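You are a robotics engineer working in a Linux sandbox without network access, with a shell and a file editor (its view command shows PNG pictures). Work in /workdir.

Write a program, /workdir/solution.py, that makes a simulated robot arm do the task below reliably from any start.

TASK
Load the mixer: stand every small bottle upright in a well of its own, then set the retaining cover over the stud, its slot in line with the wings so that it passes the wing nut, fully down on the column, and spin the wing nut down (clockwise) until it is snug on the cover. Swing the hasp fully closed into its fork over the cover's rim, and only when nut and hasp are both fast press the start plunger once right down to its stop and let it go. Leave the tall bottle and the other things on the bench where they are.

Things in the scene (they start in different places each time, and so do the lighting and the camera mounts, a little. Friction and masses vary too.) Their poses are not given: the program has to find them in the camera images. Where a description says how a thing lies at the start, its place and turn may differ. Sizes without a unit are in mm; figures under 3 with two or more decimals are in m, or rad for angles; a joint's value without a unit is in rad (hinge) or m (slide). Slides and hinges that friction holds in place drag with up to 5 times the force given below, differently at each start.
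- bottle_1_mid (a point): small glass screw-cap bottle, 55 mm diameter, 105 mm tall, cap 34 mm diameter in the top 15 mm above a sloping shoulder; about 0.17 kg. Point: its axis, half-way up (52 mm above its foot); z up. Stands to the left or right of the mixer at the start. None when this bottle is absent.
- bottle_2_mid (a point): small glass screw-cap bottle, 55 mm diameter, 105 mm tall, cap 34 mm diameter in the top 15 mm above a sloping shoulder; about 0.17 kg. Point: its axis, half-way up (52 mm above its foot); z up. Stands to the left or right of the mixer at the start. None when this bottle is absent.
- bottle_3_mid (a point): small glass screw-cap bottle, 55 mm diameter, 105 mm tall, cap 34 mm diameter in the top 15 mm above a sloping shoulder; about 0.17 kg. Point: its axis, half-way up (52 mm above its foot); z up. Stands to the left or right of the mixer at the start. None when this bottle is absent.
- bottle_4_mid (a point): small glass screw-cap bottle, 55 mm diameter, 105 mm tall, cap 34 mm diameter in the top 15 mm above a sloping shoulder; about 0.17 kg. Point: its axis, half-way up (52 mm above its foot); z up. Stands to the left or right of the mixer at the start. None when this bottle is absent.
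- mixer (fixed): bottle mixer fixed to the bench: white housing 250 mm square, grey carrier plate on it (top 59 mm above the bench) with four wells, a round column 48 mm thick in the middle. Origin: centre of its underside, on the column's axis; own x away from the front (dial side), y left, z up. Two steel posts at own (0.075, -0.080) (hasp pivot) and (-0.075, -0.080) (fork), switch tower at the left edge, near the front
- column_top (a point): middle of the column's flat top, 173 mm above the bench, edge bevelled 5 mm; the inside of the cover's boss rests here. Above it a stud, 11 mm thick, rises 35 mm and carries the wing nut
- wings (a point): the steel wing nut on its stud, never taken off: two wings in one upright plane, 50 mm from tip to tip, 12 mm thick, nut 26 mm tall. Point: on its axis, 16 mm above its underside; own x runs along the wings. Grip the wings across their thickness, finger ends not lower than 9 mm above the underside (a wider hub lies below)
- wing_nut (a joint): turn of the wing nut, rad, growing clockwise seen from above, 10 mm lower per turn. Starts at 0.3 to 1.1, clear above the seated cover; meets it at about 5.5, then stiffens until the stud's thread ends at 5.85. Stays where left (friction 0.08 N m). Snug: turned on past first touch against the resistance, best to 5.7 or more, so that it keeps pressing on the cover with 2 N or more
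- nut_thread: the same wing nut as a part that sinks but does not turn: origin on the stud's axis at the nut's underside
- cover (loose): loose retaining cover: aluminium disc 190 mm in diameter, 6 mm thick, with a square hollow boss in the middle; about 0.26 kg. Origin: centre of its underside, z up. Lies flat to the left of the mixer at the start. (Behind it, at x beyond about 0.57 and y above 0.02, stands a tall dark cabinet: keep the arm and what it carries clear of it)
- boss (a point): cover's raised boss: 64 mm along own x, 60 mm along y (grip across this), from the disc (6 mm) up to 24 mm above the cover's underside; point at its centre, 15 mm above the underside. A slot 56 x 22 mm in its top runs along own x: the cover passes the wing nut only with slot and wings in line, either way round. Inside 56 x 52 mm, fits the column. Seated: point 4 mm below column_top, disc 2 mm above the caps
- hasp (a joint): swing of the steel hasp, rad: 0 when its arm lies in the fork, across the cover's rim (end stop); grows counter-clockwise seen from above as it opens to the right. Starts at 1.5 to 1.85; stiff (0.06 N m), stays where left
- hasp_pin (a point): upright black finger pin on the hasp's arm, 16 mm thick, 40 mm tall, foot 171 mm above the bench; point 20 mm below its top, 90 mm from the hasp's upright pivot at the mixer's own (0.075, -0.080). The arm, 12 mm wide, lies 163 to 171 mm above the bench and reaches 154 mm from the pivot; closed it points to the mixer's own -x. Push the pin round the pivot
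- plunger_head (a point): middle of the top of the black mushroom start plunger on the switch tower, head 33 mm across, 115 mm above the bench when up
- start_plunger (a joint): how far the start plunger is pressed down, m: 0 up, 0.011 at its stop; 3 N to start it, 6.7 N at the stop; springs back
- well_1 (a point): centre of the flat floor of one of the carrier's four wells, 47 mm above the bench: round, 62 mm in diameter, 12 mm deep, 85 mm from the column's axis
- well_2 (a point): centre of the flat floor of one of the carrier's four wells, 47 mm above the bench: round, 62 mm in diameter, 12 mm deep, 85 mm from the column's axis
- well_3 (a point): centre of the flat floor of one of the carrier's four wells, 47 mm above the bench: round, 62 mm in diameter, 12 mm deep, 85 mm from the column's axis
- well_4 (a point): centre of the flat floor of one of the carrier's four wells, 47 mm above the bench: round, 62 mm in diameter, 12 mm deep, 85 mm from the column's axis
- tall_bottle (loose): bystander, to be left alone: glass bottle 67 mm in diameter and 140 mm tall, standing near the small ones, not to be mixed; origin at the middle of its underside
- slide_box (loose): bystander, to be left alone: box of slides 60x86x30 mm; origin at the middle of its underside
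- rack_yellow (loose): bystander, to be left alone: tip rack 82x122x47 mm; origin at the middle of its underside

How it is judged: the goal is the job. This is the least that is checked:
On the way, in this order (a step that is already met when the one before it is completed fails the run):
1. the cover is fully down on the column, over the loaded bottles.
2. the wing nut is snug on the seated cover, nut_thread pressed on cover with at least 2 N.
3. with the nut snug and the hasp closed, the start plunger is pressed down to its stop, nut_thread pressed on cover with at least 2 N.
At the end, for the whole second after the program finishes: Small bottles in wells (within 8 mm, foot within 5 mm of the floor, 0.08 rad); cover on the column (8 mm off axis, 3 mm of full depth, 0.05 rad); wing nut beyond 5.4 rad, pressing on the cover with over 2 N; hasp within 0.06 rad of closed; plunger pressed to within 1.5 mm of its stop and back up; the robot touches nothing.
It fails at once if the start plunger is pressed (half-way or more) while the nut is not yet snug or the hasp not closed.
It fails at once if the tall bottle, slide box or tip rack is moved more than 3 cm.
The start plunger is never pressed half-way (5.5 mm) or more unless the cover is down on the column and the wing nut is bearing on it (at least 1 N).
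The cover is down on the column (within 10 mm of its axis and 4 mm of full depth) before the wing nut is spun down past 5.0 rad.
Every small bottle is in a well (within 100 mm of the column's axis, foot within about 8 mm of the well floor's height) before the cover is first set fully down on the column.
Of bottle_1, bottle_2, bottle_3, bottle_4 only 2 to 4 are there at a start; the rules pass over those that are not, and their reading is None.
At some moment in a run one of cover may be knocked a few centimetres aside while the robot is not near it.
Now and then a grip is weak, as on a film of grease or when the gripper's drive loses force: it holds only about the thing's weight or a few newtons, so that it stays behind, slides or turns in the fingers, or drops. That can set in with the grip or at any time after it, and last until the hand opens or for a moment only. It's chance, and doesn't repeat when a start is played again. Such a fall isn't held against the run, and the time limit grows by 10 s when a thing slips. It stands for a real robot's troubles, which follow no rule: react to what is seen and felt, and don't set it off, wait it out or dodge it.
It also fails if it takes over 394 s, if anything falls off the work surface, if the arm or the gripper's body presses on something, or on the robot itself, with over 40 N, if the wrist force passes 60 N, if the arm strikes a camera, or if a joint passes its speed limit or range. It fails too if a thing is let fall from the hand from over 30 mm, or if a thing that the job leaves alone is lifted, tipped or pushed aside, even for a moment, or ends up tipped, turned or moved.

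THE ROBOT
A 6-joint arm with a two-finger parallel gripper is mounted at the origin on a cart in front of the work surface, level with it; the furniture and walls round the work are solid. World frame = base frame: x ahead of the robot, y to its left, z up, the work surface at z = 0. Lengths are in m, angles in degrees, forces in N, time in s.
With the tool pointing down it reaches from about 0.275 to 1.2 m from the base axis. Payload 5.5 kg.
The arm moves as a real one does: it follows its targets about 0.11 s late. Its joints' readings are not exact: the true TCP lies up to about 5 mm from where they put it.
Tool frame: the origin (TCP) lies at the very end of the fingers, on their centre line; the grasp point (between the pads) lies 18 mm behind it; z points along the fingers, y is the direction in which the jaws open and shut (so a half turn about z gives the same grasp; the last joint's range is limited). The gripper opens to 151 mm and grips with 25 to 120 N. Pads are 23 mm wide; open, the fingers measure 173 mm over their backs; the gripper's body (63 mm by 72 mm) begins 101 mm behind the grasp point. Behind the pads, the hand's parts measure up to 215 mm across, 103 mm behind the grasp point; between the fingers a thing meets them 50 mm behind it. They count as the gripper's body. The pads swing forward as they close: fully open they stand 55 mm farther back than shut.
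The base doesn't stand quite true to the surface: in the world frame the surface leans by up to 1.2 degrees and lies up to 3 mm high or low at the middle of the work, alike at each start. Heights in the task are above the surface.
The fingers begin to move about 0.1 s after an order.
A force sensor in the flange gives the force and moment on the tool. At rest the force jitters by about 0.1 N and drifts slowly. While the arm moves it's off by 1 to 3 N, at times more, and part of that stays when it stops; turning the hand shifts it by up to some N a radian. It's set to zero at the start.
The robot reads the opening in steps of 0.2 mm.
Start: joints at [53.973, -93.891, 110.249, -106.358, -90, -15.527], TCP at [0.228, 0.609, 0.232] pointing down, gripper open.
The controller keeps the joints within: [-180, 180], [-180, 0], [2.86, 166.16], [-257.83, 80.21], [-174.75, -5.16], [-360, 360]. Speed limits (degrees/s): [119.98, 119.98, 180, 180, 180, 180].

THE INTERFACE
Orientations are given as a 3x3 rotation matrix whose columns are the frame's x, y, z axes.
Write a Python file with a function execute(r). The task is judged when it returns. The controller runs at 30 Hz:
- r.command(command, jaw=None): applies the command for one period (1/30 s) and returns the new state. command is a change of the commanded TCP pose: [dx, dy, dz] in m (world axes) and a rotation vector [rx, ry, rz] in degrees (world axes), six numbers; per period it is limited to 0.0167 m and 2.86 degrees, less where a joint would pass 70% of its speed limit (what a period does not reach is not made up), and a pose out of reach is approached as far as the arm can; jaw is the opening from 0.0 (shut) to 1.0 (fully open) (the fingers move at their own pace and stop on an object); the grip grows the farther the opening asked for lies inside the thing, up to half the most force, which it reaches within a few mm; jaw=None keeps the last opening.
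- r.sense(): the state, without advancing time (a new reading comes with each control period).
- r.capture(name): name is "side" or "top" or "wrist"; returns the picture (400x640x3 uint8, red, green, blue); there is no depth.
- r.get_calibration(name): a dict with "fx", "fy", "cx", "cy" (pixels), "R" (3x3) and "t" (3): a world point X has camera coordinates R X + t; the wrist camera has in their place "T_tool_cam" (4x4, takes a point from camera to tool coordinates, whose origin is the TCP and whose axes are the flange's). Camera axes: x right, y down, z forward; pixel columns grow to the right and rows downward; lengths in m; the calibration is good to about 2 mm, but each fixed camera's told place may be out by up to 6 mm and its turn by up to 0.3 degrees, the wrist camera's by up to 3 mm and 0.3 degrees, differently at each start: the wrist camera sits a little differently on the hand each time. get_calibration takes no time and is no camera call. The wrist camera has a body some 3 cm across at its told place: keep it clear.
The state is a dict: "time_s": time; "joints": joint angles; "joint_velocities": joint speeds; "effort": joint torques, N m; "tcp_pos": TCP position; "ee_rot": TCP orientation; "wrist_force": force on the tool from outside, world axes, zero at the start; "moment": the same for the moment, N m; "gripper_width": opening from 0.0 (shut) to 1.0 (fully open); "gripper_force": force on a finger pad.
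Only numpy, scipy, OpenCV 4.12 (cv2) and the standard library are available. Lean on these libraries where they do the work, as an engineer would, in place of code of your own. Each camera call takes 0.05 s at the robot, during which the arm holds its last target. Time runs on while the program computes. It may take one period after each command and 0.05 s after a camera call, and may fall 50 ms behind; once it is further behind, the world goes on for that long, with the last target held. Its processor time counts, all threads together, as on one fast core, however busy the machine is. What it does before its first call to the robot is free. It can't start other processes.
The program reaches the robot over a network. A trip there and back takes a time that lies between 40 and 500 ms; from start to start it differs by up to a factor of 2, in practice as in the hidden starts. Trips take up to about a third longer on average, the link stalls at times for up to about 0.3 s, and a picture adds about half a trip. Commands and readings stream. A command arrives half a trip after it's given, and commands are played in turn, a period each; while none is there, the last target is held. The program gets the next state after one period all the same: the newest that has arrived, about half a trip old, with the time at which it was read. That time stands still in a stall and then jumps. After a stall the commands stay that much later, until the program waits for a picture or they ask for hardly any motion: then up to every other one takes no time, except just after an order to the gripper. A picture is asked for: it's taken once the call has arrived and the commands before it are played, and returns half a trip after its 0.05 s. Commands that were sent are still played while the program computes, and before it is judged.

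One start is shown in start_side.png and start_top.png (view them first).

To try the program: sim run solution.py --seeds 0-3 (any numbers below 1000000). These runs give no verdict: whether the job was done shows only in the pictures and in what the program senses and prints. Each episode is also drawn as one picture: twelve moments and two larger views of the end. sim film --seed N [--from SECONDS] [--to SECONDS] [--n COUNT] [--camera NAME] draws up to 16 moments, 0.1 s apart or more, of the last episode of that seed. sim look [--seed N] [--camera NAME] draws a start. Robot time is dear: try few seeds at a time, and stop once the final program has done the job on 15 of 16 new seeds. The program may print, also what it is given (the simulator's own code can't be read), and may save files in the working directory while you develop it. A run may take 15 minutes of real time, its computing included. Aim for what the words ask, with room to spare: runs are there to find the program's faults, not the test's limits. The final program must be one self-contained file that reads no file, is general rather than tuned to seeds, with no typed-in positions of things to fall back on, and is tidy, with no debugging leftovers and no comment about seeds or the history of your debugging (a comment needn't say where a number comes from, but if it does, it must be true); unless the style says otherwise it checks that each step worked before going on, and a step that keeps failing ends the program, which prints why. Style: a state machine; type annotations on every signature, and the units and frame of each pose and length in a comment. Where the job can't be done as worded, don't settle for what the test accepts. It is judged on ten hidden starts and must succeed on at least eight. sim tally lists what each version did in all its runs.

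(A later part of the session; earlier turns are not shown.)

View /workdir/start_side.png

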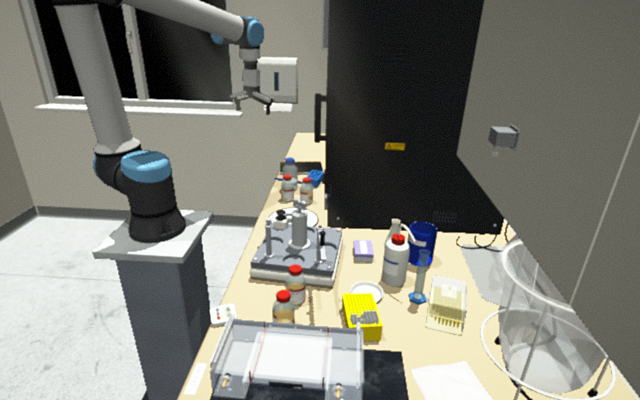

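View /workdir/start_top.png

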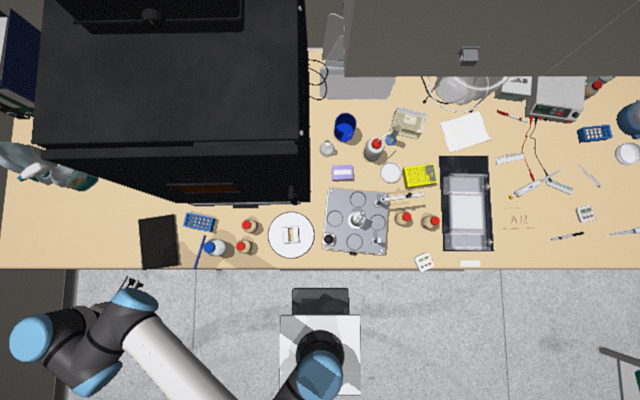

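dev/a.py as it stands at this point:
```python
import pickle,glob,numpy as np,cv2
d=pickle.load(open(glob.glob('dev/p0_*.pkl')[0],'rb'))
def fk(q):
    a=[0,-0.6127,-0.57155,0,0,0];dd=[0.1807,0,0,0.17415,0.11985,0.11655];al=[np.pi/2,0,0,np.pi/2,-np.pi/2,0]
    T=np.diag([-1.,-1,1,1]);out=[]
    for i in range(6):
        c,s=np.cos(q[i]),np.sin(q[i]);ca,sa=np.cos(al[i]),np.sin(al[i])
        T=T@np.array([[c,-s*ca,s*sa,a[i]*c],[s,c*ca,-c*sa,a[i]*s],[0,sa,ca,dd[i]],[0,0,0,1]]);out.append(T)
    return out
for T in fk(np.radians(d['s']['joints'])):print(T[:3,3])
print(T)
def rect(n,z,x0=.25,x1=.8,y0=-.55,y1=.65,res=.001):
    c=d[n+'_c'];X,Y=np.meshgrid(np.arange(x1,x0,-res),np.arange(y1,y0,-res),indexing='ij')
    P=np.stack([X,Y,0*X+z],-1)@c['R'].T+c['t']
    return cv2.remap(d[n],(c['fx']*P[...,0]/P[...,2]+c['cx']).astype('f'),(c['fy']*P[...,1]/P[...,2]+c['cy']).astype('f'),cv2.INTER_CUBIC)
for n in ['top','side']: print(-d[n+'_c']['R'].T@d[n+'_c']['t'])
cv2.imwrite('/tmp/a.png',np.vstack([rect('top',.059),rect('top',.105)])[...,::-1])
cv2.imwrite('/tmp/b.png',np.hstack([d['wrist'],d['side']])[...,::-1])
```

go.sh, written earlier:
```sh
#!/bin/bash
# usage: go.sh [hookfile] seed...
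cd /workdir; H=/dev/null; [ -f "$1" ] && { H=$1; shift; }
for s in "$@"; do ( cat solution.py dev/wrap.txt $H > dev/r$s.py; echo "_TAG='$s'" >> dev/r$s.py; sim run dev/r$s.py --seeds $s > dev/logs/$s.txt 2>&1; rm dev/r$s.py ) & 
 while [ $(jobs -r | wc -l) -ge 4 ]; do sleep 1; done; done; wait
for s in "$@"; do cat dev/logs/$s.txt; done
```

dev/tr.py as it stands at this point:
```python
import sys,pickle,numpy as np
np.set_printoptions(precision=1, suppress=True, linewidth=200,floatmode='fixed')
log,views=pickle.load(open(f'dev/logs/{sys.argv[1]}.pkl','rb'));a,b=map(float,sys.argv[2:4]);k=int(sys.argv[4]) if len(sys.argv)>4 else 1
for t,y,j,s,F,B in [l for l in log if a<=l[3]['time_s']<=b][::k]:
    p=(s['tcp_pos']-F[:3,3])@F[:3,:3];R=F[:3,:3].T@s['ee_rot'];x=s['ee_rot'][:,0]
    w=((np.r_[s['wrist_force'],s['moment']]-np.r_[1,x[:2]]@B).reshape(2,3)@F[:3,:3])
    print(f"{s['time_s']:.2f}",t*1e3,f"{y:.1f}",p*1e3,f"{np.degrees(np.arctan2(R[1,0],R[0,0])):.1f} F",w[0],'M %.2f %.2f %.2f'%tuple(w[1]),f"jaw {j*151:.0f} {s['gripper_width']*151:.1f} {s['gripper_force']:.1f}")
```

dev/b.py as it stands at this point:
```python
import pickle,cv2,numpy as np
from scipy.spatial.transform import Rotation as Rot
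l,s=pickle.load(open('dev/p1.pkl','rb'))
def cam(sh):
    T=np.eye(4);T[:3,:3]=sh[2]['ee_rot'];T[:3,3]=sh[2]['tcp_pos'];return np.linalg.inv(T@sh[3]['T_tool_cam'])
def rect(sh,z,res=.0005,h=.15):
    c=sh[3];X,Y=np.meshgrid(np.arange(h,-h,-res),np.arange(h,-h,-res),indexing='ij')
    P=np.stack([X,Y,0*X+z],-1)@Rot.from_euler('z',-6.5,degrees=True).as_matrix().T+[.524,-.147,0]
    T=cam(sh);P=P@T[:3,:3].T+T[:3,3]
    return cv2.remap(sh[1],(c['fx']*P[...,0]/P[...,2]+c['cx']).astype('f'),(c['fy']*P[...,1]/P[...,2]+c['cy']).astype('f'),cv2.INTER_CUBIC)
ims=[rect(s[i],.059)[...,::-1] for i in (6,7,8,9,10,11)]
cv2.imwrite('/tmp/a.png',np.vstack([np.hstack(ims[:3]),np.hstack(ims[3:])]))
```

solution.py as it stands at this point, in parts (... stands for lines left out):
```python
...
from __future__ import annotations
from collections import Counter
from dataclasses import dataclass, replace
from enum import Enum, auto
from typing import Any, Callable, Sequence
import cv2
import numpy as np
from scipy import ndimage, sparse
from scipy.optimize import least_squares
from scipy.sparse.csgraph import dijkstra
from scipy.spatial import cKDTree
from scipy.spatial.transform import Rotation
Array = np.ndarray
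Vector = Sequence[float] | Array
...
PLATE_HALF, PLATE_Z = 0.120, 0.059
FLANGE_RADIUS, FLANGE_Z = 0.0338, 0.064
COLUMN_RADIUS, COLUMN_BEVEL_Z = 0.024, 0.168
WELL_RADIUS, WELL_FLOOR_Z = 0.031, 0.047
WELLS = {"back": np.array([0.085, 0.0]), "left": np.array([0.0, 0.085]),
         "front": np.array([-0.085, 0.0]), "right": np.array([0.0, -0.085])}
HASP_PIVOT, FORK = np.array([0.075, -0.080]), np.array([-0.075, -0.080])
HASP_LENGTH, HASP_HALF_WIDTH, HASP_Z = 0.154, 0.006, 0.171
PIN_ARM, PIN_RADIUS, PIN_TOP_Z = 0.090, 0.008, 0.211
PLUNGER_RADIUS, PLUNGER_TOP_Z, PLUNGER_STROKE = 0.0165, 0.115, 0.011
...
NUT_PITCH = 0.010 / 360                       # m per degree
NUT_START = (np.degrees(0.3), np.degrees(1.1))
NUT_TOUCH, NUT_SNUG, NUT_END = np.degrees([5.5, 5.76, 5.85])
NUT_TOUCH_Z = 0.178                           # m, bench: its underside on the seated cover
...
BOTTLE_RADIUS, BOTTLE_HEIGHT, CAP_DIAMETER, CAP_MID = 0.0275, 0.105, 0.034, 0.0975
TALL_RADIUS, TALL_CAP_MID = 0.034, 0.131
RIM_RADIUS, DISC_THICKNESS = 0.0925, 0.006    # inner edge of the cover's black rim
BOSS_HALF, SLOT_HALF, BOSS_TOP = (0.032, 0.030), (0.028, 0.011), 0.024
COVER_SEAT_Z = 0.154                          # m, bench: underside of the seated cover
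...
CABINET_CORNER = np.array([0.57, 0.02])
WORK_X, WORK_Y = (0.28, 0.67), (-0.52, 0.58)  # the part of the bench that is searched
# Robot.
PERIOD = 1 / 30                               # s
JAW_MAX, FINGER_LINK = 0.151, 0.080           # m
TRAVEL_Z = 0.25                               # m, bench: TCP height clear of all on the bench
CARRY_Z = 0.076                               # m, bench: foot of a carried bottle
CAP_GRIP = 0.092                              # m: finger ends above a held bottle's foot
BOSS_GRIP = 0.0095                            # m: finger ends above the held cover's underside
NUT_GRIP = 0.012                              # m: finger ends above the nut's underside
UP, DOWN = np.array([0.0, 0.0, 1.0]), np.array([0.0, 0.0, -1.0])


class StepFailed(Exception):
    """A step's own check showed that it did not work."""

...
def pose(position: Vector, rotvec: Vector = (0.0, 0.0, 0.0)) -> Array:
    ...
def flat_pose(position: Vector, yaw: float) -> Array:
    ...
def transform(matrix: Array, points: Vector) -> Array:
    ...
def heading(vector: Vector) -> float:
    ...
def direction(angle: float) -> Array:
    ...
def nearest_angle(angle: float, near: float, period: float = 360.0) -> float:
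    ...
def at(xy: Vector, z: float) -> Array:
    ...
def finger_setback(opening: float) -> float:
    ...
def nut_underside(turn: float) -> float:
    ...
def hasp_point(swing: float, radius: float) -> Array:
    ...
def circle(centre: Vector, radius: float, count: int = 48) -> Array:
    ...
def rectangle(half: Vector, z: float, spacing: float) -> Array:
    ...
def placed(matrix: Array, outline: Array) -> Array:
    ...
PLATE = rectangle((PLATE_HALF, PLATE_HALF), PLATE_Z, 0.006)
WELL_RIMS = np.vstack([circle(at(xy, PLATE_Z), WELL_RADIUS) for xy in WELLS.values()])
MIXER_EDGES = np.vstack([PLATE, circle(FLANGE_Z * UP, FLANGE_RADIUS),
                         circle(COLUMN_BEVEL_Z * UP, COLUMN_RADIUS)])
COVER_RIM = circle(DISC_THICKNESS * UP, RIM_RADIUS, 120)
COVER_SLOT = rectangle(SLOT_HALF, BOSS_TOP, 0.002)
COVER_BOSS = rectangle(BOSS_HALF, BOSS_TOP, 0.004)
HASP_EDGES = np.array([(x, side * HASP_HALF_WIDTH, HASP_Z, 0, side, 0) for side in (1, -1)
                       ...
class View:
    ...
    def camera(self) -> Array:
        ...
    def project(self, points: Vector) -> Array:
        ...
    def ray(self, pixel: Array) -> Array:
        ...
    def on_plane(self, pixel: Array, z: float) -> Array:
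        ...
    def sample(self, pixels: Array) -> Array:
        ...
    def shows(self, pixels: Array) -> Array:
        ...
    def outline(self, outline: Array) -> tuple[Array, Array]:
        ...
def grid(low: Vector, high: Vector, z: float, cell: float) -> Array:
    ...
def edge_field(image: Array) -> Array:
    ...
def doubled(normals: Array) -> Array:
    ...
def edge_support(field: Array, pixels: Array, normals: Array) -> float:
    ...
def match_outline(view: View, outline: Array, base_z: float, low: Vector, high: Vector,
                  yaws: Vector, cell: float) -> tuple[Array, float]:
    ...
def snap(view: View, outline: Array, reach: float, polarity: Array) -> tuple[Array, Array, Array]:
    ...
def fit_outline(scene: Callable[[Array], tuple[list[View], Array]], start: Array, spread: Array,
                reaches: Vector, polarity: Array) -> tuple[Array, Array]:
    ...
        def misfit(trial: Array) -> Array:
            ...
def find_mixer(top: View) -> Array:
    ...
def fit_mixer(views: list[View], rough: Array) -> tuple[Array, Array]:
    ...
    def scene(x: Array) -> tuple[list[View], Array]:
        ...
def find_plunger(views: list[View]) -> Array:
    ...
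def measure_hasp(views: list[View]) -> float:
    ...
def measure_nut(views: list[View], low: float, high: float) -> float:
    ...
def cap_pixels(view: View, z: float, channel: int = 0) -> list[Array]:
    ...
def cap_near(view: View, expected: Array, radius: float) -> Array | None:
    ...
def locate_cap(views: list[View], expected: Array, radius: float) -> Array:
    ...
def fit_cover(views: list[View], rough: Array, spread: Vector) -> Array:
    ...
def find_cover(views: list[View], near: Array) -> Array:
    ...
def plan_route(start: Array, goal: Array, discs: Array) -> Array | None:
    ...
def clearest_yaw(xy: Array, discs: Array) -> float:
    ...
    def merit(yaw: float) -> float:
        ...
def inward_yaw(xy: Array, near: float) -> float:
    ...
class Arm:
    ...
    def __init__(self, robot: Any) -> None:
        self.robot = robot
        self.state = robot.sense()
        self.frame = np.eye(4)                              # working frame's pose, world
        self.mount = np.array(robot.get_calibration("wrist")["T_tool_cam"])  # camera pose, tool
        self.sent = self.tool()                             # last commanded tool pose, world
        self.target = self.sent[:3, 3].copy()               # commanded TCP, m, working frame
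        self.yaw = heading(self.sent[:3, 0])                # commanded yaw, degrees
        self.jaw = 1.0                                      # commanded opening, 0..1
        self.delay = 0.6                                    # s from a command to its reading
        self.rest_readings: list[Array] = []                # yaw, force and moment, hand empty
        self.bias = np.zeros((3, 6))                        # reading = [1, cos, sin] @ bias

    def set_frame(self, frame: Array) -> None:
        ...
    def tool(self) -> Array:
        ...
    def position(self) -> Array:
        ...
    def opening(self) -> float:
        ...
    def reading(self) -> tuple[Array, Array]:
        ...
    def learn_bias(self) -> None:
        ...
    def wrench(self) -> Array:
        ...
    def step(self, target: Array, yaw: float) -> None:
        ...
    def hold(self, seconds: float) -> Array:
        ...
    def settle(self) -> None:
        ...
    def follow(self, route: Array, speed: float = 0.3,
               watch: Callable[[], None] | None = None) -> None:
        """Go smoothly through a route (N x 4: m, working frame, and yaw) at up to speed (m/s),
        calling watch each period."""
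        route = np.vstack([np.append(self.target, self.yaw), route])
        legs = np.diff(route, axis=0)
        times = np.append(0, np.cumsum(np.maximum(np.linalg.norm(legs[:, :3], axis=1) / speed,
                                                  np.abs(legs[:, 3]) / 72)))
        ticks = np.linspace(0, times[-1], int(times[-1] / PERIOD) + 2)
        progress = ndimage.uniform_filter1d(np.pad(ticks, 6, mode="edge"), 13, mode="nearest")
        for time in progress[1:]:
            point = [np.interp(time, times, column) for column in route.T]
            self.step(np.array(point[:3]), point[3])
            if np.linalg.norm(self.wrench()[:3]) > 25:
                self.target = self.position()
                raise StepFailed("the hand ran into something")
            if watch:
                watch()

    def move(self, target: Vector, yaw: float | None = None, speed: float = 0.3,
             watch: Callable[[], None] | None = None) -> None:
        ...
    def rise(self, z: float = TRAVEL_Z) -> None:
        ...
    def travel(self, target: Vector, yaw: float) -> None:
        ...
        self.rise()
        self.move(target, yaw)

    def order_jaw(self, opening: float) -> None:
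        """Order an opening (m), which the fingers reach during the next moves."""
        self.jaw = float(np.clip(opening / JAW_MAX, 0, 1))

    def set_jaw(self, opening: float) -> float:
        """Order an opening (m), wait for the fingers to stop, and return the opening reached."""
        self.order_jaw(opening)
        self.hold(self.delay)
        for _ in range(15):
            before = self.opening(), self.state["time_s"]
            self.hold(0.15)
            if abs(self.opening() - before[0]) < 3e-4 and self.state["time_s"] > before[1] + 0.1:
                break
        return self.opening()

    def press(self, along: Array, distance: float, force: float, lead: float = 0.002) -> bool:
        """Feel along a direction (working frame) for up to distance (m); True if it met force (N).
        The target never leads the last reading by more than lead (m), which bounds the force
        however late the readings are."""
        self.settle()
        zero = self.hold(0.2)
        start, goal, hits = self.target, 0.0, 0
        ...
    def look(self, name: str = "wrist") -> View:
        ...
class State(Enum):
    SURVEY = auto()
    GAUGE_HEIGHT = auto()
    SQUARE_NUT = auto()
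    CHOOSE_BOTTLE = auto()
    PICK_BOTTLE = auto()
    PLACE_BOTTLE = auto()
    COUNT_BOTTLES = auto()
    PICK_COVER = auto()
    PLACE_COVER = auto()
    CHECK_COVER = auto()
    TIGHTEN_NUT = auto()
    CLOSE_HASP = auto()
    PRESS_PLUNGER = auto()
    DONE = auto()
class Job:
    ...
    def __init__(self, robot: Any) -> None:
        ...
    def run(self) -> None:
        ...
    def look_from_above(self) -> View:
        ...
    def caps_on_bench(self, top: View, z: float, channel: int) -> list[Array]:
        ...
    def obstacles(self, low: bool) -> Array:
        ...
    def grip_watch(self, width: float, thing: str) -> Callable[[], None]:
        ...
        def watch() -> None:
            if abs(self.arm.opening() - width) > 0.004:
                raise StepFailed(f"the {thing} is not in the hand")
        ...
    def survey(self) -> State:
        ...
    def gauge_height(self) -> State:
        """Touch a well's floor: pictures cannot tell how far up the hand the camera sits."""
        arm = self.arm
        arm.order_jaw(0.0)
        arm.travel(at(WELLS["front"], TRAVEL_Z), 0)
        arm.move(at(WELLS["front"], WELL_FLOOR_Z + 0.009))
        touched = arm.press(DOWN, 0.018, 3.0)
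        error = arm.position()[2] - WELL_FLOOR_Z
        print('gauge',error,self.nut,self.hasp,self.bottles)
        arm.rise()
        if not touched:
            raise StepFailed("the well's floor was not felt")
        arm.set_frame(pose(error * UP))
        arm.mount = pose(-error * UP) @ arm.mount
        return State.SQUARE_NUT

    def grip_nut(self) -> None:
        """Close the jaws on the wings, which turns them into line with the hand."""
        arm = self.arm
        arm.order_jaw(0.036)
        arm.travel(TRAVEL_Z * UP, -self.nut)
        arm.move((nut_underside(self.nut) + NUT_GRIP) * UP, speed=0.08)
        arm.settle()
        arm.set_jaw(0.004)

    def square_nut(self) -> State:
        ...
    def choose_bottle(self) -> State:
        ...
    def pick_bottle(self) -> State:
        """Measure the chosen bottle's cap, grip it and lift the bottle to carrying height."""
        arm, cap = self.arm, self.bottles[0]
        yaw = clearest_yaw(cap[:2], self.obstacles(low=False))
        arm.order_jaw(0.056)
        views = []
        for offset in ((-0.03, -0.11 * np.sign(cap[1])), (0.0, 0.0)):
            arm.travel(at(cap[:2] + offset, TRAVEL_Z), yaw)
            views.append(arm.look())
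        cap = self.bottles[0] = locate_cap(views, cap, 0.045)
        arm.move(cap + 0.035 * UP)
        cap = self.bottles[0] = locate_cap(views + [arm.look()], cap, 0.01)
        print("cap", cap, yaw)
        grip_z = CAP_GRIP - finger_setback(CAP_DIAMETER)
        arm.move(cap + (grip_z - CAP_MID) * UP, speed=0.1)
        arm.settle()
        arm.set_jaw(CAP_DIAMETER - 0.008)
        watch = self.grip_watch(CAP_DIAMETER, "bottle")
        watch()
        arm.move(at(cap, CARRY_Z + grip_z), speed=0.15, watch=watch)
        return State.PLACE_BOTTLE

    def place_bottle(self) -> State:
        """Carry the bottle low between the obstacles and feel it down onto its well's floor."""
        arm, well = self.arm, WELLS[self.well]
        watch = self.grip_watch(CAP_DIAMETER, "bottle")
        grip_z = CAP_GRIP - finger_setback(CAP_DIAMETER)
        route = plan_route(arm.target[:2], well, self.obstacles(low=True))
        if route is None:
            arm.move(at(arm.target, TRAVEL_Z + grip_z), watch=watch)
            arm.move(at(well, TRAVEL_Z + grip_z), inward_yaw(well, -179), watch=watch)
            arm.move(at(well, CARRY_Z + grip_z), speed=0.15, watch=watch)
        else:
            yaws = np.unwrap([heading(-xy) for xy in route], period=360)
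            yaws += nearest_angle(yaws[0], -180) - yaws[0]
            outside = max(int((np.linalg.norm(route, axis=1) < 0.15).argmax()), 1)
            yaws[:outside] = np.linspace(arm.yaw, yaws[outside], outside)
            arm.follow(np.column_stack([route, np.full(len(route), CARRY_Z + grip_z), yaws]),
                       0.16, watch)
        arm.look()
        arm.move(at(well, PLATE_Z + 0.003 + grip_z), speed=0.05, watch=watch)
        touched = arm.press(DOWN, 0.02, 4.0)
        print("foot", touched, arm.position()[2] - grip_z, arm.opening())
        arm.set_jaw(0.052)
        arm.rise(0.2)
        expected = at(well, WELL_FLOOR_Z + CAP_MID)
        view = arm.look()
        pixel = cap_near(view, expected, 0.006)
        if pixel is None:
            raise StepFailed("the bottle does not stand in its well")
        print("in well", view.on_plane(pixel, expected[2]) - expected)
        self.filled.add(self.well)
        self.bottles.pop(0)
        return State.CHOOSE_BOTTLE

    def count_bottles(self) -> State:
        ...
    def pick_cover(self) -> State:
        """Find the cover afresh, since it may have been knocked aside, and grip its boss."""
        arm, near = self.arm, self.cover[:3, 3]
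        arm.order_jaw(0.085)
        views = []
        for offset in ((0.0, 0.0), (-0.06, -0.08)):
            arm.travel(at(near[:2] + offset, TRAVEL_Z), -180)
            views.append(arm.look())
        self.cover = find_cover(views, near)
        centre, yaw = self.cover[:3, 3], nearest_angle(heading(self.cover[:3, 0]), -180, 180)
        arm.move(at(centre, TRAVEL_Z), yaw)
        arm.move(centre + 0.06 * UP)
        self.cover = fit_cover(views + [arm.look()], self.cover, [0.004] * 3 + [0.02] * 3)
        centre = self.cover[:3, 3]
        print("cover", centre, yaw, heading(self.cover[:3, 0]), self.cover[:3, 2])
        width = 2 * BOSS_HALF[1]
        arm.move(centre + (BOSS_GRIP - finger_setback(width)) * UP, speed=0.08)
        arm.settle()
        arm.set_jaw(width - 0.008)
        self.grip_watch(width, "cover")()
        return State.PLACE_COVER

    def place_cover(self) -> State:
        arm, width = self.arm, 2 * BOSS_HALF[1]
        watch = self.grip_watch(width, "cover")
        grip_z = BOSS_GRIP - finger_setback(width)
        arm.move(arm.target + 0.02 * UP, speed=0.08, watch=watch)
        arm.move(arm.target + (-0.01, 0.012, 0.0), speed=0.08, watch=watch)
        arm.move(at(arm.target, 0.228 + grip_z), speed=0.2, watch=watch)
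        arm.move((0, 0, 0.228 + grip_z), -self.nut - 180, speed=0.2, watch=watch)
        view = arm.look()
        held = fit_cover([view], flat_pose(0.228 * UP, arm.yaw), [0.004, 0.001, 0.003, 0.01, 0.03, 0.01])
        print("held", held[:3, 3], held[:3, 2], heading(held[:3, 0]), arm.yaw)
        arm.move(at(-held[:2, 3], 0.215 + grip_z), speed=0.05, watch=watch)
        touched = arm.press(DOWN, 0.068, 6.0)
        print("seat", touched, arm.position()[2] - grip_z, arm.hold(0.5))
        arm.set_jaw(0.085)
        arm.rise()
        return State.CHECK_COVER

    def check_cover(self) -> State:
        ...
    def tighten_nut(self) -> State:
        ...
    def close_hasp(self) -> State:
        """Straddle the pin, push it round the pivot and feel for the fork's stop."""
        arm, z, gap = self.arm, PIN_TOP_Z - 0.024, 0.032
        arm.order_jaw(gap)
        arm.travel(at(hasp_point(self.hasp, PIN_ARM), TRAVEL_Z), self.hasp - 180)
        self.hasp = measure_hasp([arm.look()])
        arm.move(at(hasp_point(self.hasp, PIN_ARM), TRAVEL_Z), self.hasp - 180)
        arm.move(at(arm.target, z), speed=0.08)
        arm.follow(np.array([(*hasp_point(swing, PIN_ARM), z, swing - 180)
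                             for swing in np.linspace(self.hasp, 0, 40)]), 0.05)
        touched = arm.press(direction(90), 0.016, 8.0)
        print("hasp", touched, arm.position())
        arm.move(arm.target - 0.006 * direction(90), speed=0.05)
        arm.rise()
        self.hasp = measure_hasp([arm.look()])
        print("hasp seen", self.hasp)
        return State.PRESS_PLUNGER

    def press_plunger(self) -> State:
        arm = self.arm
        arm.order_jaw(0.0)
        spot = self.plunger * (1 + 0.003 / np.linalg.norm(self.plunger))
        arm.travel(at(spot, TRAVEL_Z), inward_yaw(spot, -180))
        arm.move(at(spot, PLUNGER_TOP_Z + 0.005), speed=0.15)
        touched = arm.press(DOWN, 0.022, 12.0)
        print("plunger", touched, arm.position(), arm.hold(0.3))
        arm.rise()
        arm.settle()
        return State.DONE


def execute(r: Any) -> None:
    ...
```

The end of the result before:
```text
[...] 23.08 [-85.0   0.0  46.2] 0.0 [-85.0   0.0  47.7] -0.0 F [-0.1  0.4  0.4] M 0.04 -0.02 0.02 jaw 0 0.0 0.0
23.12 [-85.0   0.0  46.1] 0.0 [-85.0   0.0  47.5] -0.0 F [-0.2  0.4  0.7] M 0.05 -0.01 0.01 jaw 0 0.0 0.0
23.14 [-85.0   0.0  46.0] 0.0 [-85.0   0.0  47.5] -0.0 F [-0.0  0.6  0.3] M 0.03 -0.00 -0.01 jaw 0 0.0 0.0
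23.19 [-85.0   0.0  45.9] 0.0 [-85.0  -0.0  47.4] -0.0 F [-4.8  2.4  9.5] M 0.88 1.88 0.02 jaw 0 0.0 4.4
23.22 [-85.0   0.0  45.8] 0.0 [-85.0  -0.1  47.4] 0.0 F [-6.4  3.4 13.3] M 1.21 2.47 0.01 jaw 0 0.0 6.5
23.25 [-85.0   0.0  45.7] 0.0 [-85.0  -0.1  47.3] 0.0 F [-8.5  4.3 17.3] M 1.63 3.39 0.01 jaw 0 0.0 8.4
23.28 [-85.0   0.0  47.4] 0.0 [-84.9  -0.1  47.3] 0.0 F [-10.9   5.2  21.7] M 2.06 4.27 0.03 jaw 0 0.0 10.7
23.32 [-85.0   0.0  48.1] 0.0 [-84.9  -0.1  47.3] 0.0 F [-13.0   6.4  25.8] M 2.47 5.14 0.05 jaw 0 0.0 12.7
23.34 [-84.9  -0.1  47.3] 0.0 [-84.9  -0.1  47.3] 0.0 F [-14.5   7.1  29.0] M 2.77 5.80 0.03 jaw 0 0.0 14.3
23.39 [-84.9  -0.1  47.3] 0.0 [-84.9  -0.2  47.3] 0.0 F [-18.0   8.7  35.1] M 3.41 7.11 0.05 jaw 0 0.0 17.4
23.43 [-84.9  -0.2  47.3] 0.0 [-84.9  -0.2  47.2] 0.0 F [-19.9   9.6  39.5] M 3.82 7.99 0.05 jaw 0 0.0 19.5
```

```bash
cd /workdir; cat > dev/ed.py <<'E'
import re
class Ed:
    def __init__(s): s.t=open('/workdir/solution.py').read()
    def rep(s,a,b):
        assert s.t.count(a)==1,(s.t.count(a),a); s.t=s.t.replace(a,b)
    def fn(s,name,new):
        m=re.search(r'^( *)def '+name+r'\(',s.t,re.M); ind=len(m.group(1))
        e=re.compile(r'\n\n+(?= {0,%d}\S)'%ind).search(s.t,m.start())
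        s.t=s.t[:m.start()]+new.strip('\n')+s.t[e.start():]
    def save(s): open('/workdir/solution.py','w').write(s.t)
E
python3 - <<'E'
import sys;sys.path.insert(0,'dev')
from ed import Ed
e=Ed()
e.fn('set_jaw','''
    def set_jaw(self, opening: float) -> float:
        """Order an opening (m), wait for the fingers to stop, and return the opening reached."""
        self.order_jaw(opening)
        first = self.opening()
        for _ in range(14):
            before, then = self.opening(), self.state["time_s"]
            self.hold(0.13)
            still = abs(self.opening() - before) < 3e-4 and self.state["time_s"] > then + 0.08
            if abs(self.opening() - opening) < 6e-4 or (still and abs(before - first) > 0.002):
                break
        return self.opening()
''')
e.fn('press','''
    def press(self, along: Array, distance: float, force: float, lead: float = 0.0006) -> bool:
        """Feel along a direction (working frame) for up to distance (m); True if it met force (N).
        The arm is stiff, so the target never leads the last reading by more than lead (m): that
        bounds the force however late the readings are."""
        self.settle()
        zero = self.hold(0.17)
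        start, goal, hits = self.target, 0.0, 0
        for _ in range(round((3 + 1.5 * distance / lead) / PERIOD)):
            reached = (self.position() - start) @ along
            hits = hits + 1 if (zero - self.wrench())[:3] @ along > force else 0
            if hits >= 2:
                self.step(start + reached * along, self.yaw)
                return True
            if reached > distance - 2e-4:
                return False
            goal = max(goal, min(goal + lead / 6, reached + lead, distance))
            self.step(start + goal * along, self.yaw)
        raise StepFailed("the hand makes no headway")
''')
e.rep('''        self.delay = 0.6                                    # s from a command to its reading
''','')
e.rep('''            self.step(np.array(point[:3]), point[3])
            if np.linalg.norm(self.wrench()[:3]) > 25:
                self.target = self.position()
''','''            advance = point[:3] - self.target
            self.step(np.array(point[:3]), point[3])
            if -self.wrench()[:3] @ advance > 20 * np.linalg.norm(advance) > 1e-4:
                self.target = self.position()
''')
e.rep('''WELL_FLOOR_Z + 0.009))
        touched = arm.press(DOWN, 0.018, 3.0)''','''WELL_FLOOR_Z + 0.006))
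        touched = arm.press(DOWN, 0.012, 3.0)''')
e.rep("PLATE_Z + 0.003 + grip_z","PLATE_Z + 0.002 + grip_z")
e.rep("arm.press(direction(90), 0.016, 8.0)","arm.press(direction(90), 0.016, 8.0, 0.001)")
e.rep("0.215 + grip_z), speed=0.05","0.2 + grip_z), speed=0.03")
e.rep("arm.press(DOWN, 0.068, 6.0)","arm.press(DOWN, 0.05, 6.0)")
e.rep("PLUNGER_TOP_Z + 0.005), speed=0.15","PLUNGER_TOP_Z + 0.002), speed=0.15")
e.save()
E
sed -i "s/,'delay',job.arm.delay//" dev/wrap.txt; time dev/go.sh 0
```

```text
seed 0: ran (66.61 s, 0.9 s of it while the program computed)
  peaks (forces smoothed over 0.04 s; joint_speed as a share of its limit): {'wrist_N': 22.74, 'joint_speed': 0.45}
  printed:
       0.0 s  SURVEY
      17.3 s  GAUGE_HEIGHT
    gauge 0.0003665180111172492 53.188733853924695 104.0 [array([-0.0763,  0.3585,  0.0975]), array([-0.102 ,  0.4975,  0.0975]), array([-0.0574, -0.1948,  0.0975]), array([-0.2026,  0.5347,  0.0975])]
      24.9 s  SQUARE_NUT
    0.0066387931034482765 [-5.8394  4.2254 12.9054  1.5831  2.1879 -0.0925]
      29.9 s  CHOOSE_BOTTLE
      29.9 s  PICK_BOTTLE
              failed: a bottle is not where it was expected
      35.0 s  COUNT_BOTTLES
      39.5 s  CHOOSE_BOTTLE
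      39.5 s  PICK_BOTTLE
              failed: a bottle is not where it was expected
      45.0 s  COUNT_BOTTLES
      49.6 s  CHOOSE_BOTTLE
      49.6 s  PICK_BOTTLE
              failed: a bottle is not where it was expected
      55.1 s  COUNT_BOTTLES
      59.6 s  CHOOSE_BOTTLE
      59.6 s  PICK_BOTTLE
              failed: a bottle is not where it was expected
    Giving up in PICK_BOTTLE: a bottle is not where it was expected
    END 65.15 plunger [-0.0847  0.1031] tall [array([-0.0184, -0.2871])] frame [ 0.5236 -0.1526  0.0005] -7.218576932076446
seed 0 drawn, picture: /workdir/pics/film_4_0.png
1 run

real	1m42.020s
user	0m0.054s
sys	0m0.014s
```

```bash
cd /workdir; cat > dev/vw.py <<'E'
import sys,pickle,numpy as np,cv2
log,views=pickle.load(open(f'dev/logs/{sys.argv[1]}.pkl','rb'));a,b=map(float,sys.argv[2:4])
ims=[cv2.putText(v[2][...,::-1].copy(),f'{v[0]:.1f}',(5,20),0,.7,(0,0,255),2) for v in views if a<=v[0]<=b][:12]
while len(ims)%3:ims.append(ims[0]*0)
cv2.imwrite('/tmp/a.png',np.vstack([np.hstack(ims[i:i+3]) for i in range(0,len(ims),3)]))
E
python3 dev/vw.py 0 0 40; python3 dev/tr.py 0 26.5 29.9 2
```

View /tmp/a.png

```text
26.52 [  0.0   0.0 234.2] -53.2 [ -1.1  -0.0 250.0] -52.5 F [ 0.1  1.1 -0.2] M 0.05 -0.09 0.00 jaw 36 36.1 0.0
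26.59 [  0.0   0.0 228.9] -53.2 [ -0.3  -0.0 249.8] -53.0 F [-0.4  0.1  0.5] M 0.03 -0.05 0.00 jaw 36 36.1 0.0
26.66 [  0.0   0.0 223.6] -53.2 [ -0.0  -0.0 249.1] -53.1 F [-0.4  0.9  0.7] M 0.04 -0.00 -0.01 jaw 36 36.1 0.0
26.73 [  0.0   0.0 218.4] -53.2 [  0.1  -0.0 247.6] -53.2 F [-0.4  0.1  0.6] M 0.03 -0.01 0.00 jaw 36 36.1 0.0
26.80 [  0.0   0.0 213.1] -53.2 [  0.1  -0.0 245.0] -53.2 F [-0.4  0.2  0.8] M 0.03 -0.02 0.01 jaw 36 36.1 0.0
26.86 [  0.0   0.0 208.4] -53.2 [  0.1  -0.1 242.2] -53.2 F [-1.0  0.3  0.6] M 0.03 -0.01 0.01 jaw 36 36.1 0.0
26.92 [  0.0   0.0 204.6] -53.2 [  0.1  -0.1 238.8] -53.2 F [-0.2  0.8  0.3] M 0.04 -0.02 0.01 jaw 36 36.1 0.0
26.92 [  0.0   0.0 201.5] -53.2 [  0.1  -0.1 238.8] -53.2 F [-0.2  0.8  0.3] M 0.04 -0.02 0.01 jaw 36 36.1 0.0
26.92 [  0.0   0.0 199.3] -53.2 [  0.1  -0.1 238.8] -53.2 F [-0.2  0.8  0.3] M 0.04 -0.02 0.01 jaw 36 36.1 0.0
27.12 [  0.0   0.0 197.9] -53.2 [  0.0  -0.0 223.8] -53.2 F [ 0.4  0.9 -0.1] M 0.03 0.00 0.02 jaw 36 36.1 0.0
27.19 [  0.0   0.0 197.3] -53.2 [  0.0  -0.0 217.9] -53.2 F [-0.8  0.3  1.1] M 0.04 0.00 0.01 jaw 36 36.1 0.0
27.26 [  0.0   0.0 197.3] -53.2 [ -0.0   0.0 212.8] -53.2 F [ 0.4  0.5 -0.4] M 0.04 -0.03 -0.00 jaw 36 36.1 0.0
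27.32 [  0.0   0.0 197.3] -53.2 [ -0.1   0.0 208.2] -53.2 F [ 0.3  1.1 -0.2] M 0.04 -0.01 0.01 jaw 36 36.1 0.0
27.40 [  0.0   0.0 197.3] -53.2 [ -0.1   0.0 204.0] -53.2 F [0.0 0.5 0.2] M 0.06 -0.03 -0.00 jaw 36 36.1 0.0
27.46 [  0.0   0.0 197.3] -53.2 [ -0.1   0.0 201.5] -53.2 F [-0.3  0.5  0.2] M 0.04 -0.01 0.01 jaw 36 36.1 0.0
27.52 [  0.0   0.0 197.3] -53.2 [ -0.1   0.0 199.3] -53.2 F [0.1 0.7 0.2] M 0.05 -0.01 0.01 jaw 36 36.1 0.0
27.59 [  0.0   0.0 197.3] -53.2 [ -0.1   0.0 198.0] -53.2 F [-0.3  0.9  0.2] M 0.06 -0.03 0.00 jaw 36 36.1 0.0
27.65 [  0.0   0.0 197.3] -53.2 [ -0.1   0.0 197.4] -53.2 F [-0.3  0.4  0.0] M 0.05 -0.01 0.01 jaw 36 36.1 0.0
27.73 [  0.0   0.0 197.3] -53.2 [ -0.0   0.0 197.3] -53.2 F [-0.3  0.5  0.1] M 0.03 -0.02 -0.01 jaw 4 36.1 0.0
27.79 [  0.0   0.0 197.3] -53.2 [ -0.0   0.0 197.3] -53.2 F [-0.2  0.5  0.1] M 0.04 -0.01 0.01 jaw 4 36.1 0.0
27.86 [  0.0   0.0 197.3] -53.2 [ -0.0   0.0 197.3] -53.2 F [-0.2  0.4  0.2] M 0.05 -0.01 0.00 jaw 4 36.1 0.0
27.93 [  0.0   0.0 197.3] -53.2 [ -0.0   0.0 197.3] -53.2 F [-0.4  0.3  0.2] M 0.04 -0.01 0.01 jaw 4 36.1 0.0
27.98 [  0.0   0.0 197.3] -53.2 [ -0.0   0.0 197.3] -53.2 F [-0.5  0.4  0.2] M 0.04 -0.01 0.01 jaw 4 36.1 0.0
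28.05 [  0.0   0.0 197.3] -53.2 [ -0.0   0.0 197.3] -53.2 F [-0.4  0.4  0.2] M 0.05 -0.01 0.00 jaw 4 27.0 0.0
28.12 [  0.0   0.0 197.3] -53.2 [  0.0   0.0 197.3] -53.2 F [-0.4  0.5  0.2] M 0.04 0.00 0.02 jaw 4 16.4 0.0
28.19 [  0.0   0.0 197.3] -53.2 [  0.3  -0.0 197.9] -53.2 F [-9.1  5.7 19.7] M 2.36 3.67 -0.10 jaw 4 6.6 62.0
28.26 [  0.0   0.0 197.3] -53.2 [  0.3   0.0 198.0] -53.2 F [-5.9  4.3 12.5] M 1.60 2.22 -0.10 jaw 4 6.6 61.4
28.31 [  0.0   0.0 197.3] -53.2 [  0.3   0.0 198.0] -53.2 F [-5.7  4.0 12.8] M 1.59 2.20 -0.10 jaw 4 6.6 61.4
28.37 [  0.0   0.0 197.3] -53.2 [  0.3   0.0 198.0] -53.2 F [-5.8  4.0 12.7] M 1.59 2.19 -0.09 jaw 4 6.6 61.4
28.42 [  0.0   0.0 197.3] -53.2 [  0.3   0.0 198.0] -53.2 F [-5.8  4.2 12.9] M 1.58 2.19 -0.09 jaw 4 6.6 61.4
28.42 [  0.0   0.0 197.3] -53.2 [  0.3   0.0 198.0] -53.2 F [-5.8  4.2 12.9] M 1.58 2.19 -0.09 jaw 4 6.6 61.4
28.42 [  0.0   0.0 197.3] -53.2 [  0.3   0.0 198.0] -53.2 F [-5.8  4.2 12.9] M 1.58 2.19 -0.09 jaw 4 6.6 61.4
28.42 [  0.0   0.0 197.3] -53.2 [  0.3   0.0 198.0] -53.2 F [-5.8  4.2 12.9] M 1.58 2.19 -0.09 jaw 4 6.6 61.4
28.71 [  0.0   0.0 197.3] -53.2 [  0.3   0.0 198.0] -53.2 F [-5.7  4.1 12.5] M 1.59 2.18 -0.08 jaw 36 6.6 61.4
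28.79 [  0.0   0.0 197.3] -53.2 [  0.3   0.0 198.0] -53.2 F [-5.6  4.1 12.7] M 1.58 2.19 -0.08 jaw 36 6.6 61.4
28.86 [  0.0   0.0 197.3] -53.2 [  0.3   0.0 198.0] -53.2 F [-5.6  4.3 12.8] M 1.58 2.19 -0.09 jaw 36 6.6 61.4
28.93 [  0.0   0.0 197.3] -53.2 [  0.3   0.0 198.0] -53.2 F [-5.6  4.0 12.8] M 1.59 2.18 -0.09 jaw 36 6.6 61.4
28.99 [  0.0   0.0 197.3] -53.2 [  0.3   0.0 198.0] -53.2 F [-5.6  4.0 12.8] M 1.59 2.19 -0.08 jaw 36 6.6 61.4
29.05 [  0.0   0.0 197.3] -53.2 [ -0.0   0.1 197.5] -53.2 F [-0.9  0.8 -1.6] M 0.08 0.15 -0.00 jaw 36 13.1 0.0
29.12 [  0.0   0.0 197.3] -53.2 [ -0.0   0.0 197.3] -53.2 F [0.0 0.4 0.2] M 0.04 -0.02 0.00 jaw 36 25.0 0.0
29.19 [  0.0   0.0 197.3] -53.2 [ -0.0   0.0 197.3] -53.2 F [-0.2  0.1  0.2] M 0.04 -0.01 -0.00 jaw 36 35.0 0.0
29.25 [  0.0   0.0 197.3] -53.2 [ -0.0   0.0 197.3] -53.2 F [-0.4  0.4  0.1] M 0.04 0.00 0.01 jaw 36 36.1 0.0
29.32 [  0.0   0.0 197.3] -53.2 [ -0.0   0.0 197.3] -53.2 F [-0.0  0.1  0.2] M 0.04 -0.01 0.01 jaw 36 36.1 0.0
29.40 [  0.0   0.0 198.0] -53.2 [ -0.0   0.0 197.3] -53.2 F [-0.1  0.3  0.1] M 0.04 -0.00 -0.00 jaw 36 36.1 0.0
29.44 [  0.0   0.0 201.3] -53.2 [ -0.0   0.0 197.3] -53.2 F [-0.2  0.3 -0.1] M 0.03 -0.03 0.01 jaw 36 36.1 0.0
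29.52 [  0.0   0.0 207.4] -53.2 [  0.0   0.0 197.3] -53.2 F [-0.2  0.4  0.1] M 0.04 -0.01 0.00 jaw 36 36.1 0.0
29.59 [  0.0   0.0 215.5] -53.2 [ -0.0   0.0 197.3] -53.2 F [-0.3  0.3 -0.3] M 0.03 -0.02 0.00 jaw 36 36.1 0.0
29.66 [  0.0   0.0 223.6] -53.2 [ -0.1   0.1 198.2] -53.2 F [ 0.2  0.3 -1.2] M 0.03 -0.02 0.02 jaw 36 36.1 0.0
29.73 [  0.0   0.0 231.7] -53.2 [ -0.2   0.1 201.2] -53.2 F [-0.4  0.7 -1.5] M 0.04 -0.01 0.02 jaw 36 36.1 0.0
29.78 [  0.0   0.0 239.9] -53.2 [ -0.2   0.2 206.0] -53.2 F [-0.6  1.6 -0.4] M 0.04 0.00 0.01 jaw 36 36.1 0.0
29.84 [  0.0   0.0 245.9] -53.2 [ -0.2   0.1 212.3] -53.2 F [-0.1  0.6 -0.7] M 0.03 -0.02 0.01 jaw 36 36.1 0.0
```

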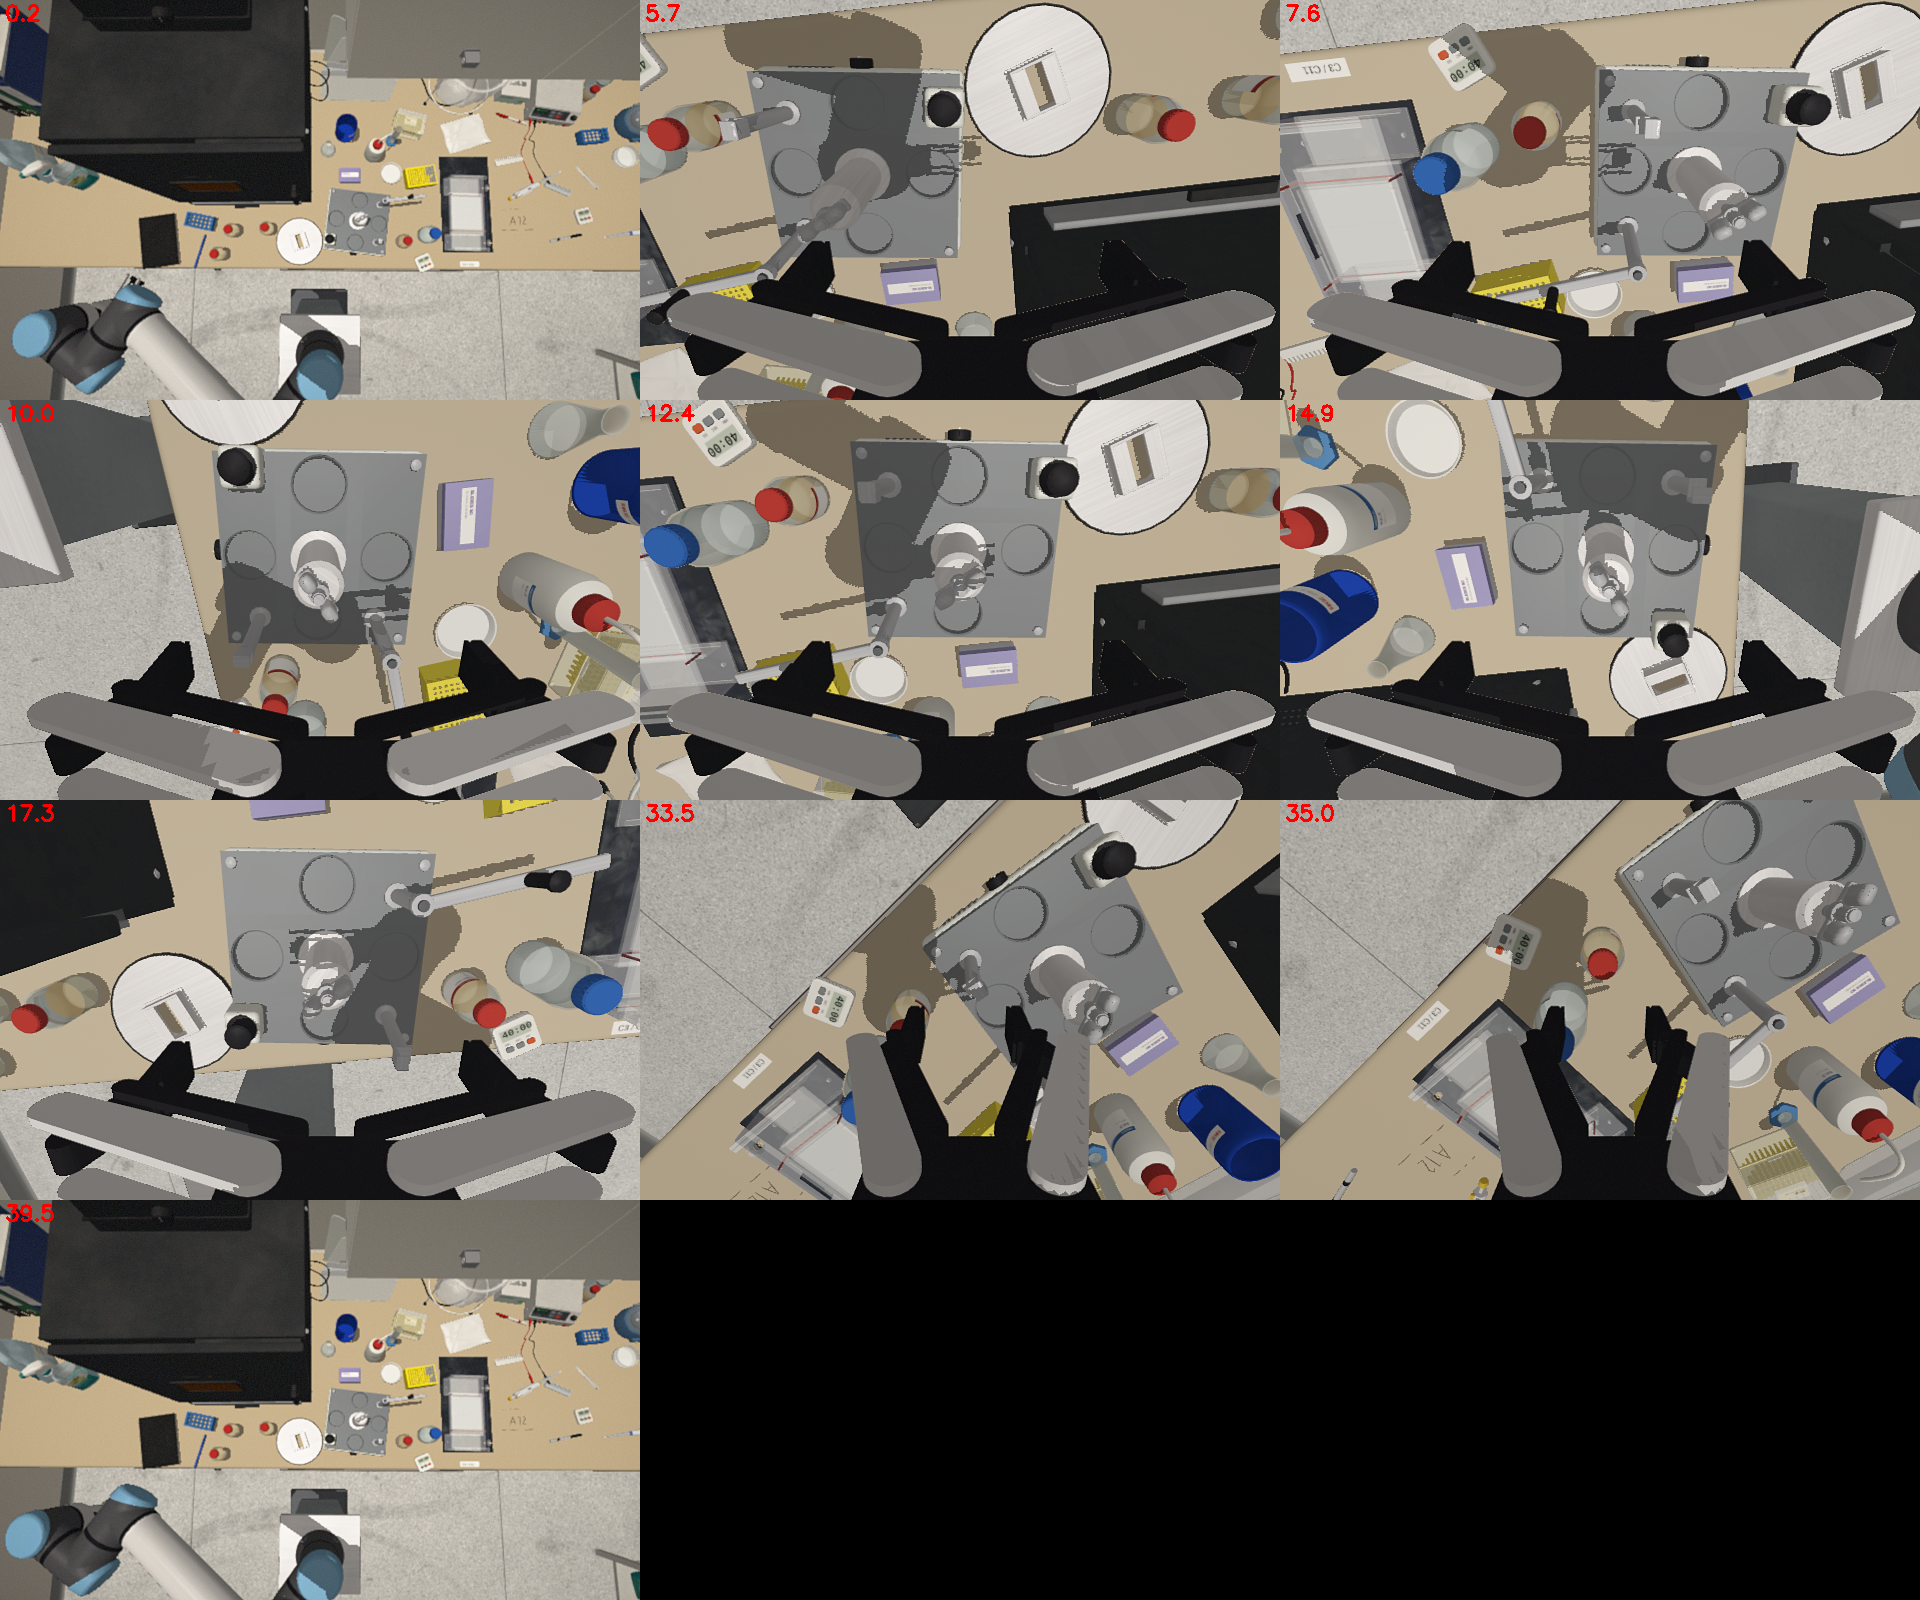

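```bash
cd /workdir; python3 - <<'E'
import sys;sys.path.insert(0,'dev')
from ed import Ed
e=Ed()
e.rep('''        for offset in ((-0.03, -0.11 * np.sign(cap[1])), (0.0, 0.0)):
            arm.travel(at(cap[:2] + offset, TRAVEL_Z), yaw)
''','''        aside = min((0.11 * direction(yaw + side) for side in (90, -90)), key=lambda d: d[0])
        for offset in (aside, 0.0):
            arm.travel(at(cap + offset, TRAVEL_Z), yaw)
''')
e.rep("if abs(self.arm.opening() - width) > 0.004:","if not -0.0075 < self.arm.opening() - width < 0.004:")
e.rep("arm.set_jaw(CAP_DIAMETER - 0.008)","print(arm.set_jaw(CAP_DIAMETER - 0.012))")
e.rep("arm.set_jaw(width - 0.008)","print(arm.set_jaw(width - 0.012))")
e.rep("arm.set_jaw(0.004)","arm.set_jaw(0.0)")
e.rep("NUT_GRIP = 0.012","NUT_GRIP = 0.013")
e.save()
E
time dev/go.sh 0
```

```text
seed 0: ran (98.09 s, 1.09 s of it while the program computed)
  peaks (forces smoothed over 0.04 s; joint_speed as a share of its limit): {'wrist_N': 42.23, 'joint_speed': 0.64}
  printed:
       0.0 s  SURVEY
      17.3 s  GAUGE_HEIGHT
    gauge 0.00036609832951864374 53.188733853924695 104.0 [array([-0.0763,  0.3585,  0.0975]), array([-0.102 ,  0.4976,  0.0975]), array([-0.0574, -0.1948,  0.0975]), array([-0.2026,  0.5347,  0.0975])]
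      25.1 s  SQUARE_NUT
    0.0064175000000000005 [-5.414   4.2055 13.0705  1.5876  2.2661 -0.0975]
      30.1 s  CHOOSE_BOTTLE
      30.1 s  PICK_BOTTLE
    cap [-0.0547 -0.1962  0.0946] -215.0
    0.029210689655172414
      39.5 s  PLACE_BOTTLE
              failed: the arm did not reach its target
      43.6 s  COUNT_BOTTLES
              failed: the arm did not reach its target
      50.7 s  COUNT_BOTTLES
      51.7 s  CHOOSE_BOTTLE
      51.7 s  PICK_BOTTLE
    cap [-0.0725  0.3581  0.0989] -180.0
    0.028546810344827585
      59.9 s  PLACE_BOTTLE
              failed: the arm did not reach its target
      65.9 s  COUNT_BOTTLES
              failed: the hand ran into something
      68.3 s  COUNT_BOTTLES
              failed: the arm did not reach its target
      73.5 s  COUNT_BOTTLES
      75.1 s  CHOOSE_BOTTLE
      75.1 s  PICK_BOTTLE
    cap [-0.0972  0.4973  0.0989] -180.0
    0.028768103448275864
      83.2 s  PLACE_BOTTLE
              failed: the arm did not reach its target
      89.9 s  COUNT_BOTTLES
              failed: the arm did not reach its target
    Giving up in COUNT_BOTTLES: the arm did not reach its target
    END 96.6 plunger [-0.0847  0.1031] tall [array([-0.0184, -0.2871])] frame [ 0.5236 -0.1526  0.0005] -7.21691551601754
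seed 0 drawn, picture: /workdir/pics/film_5_0.png
1 run

real	2m28.328s
user	0m0.053s
sys	0m0.023s
```

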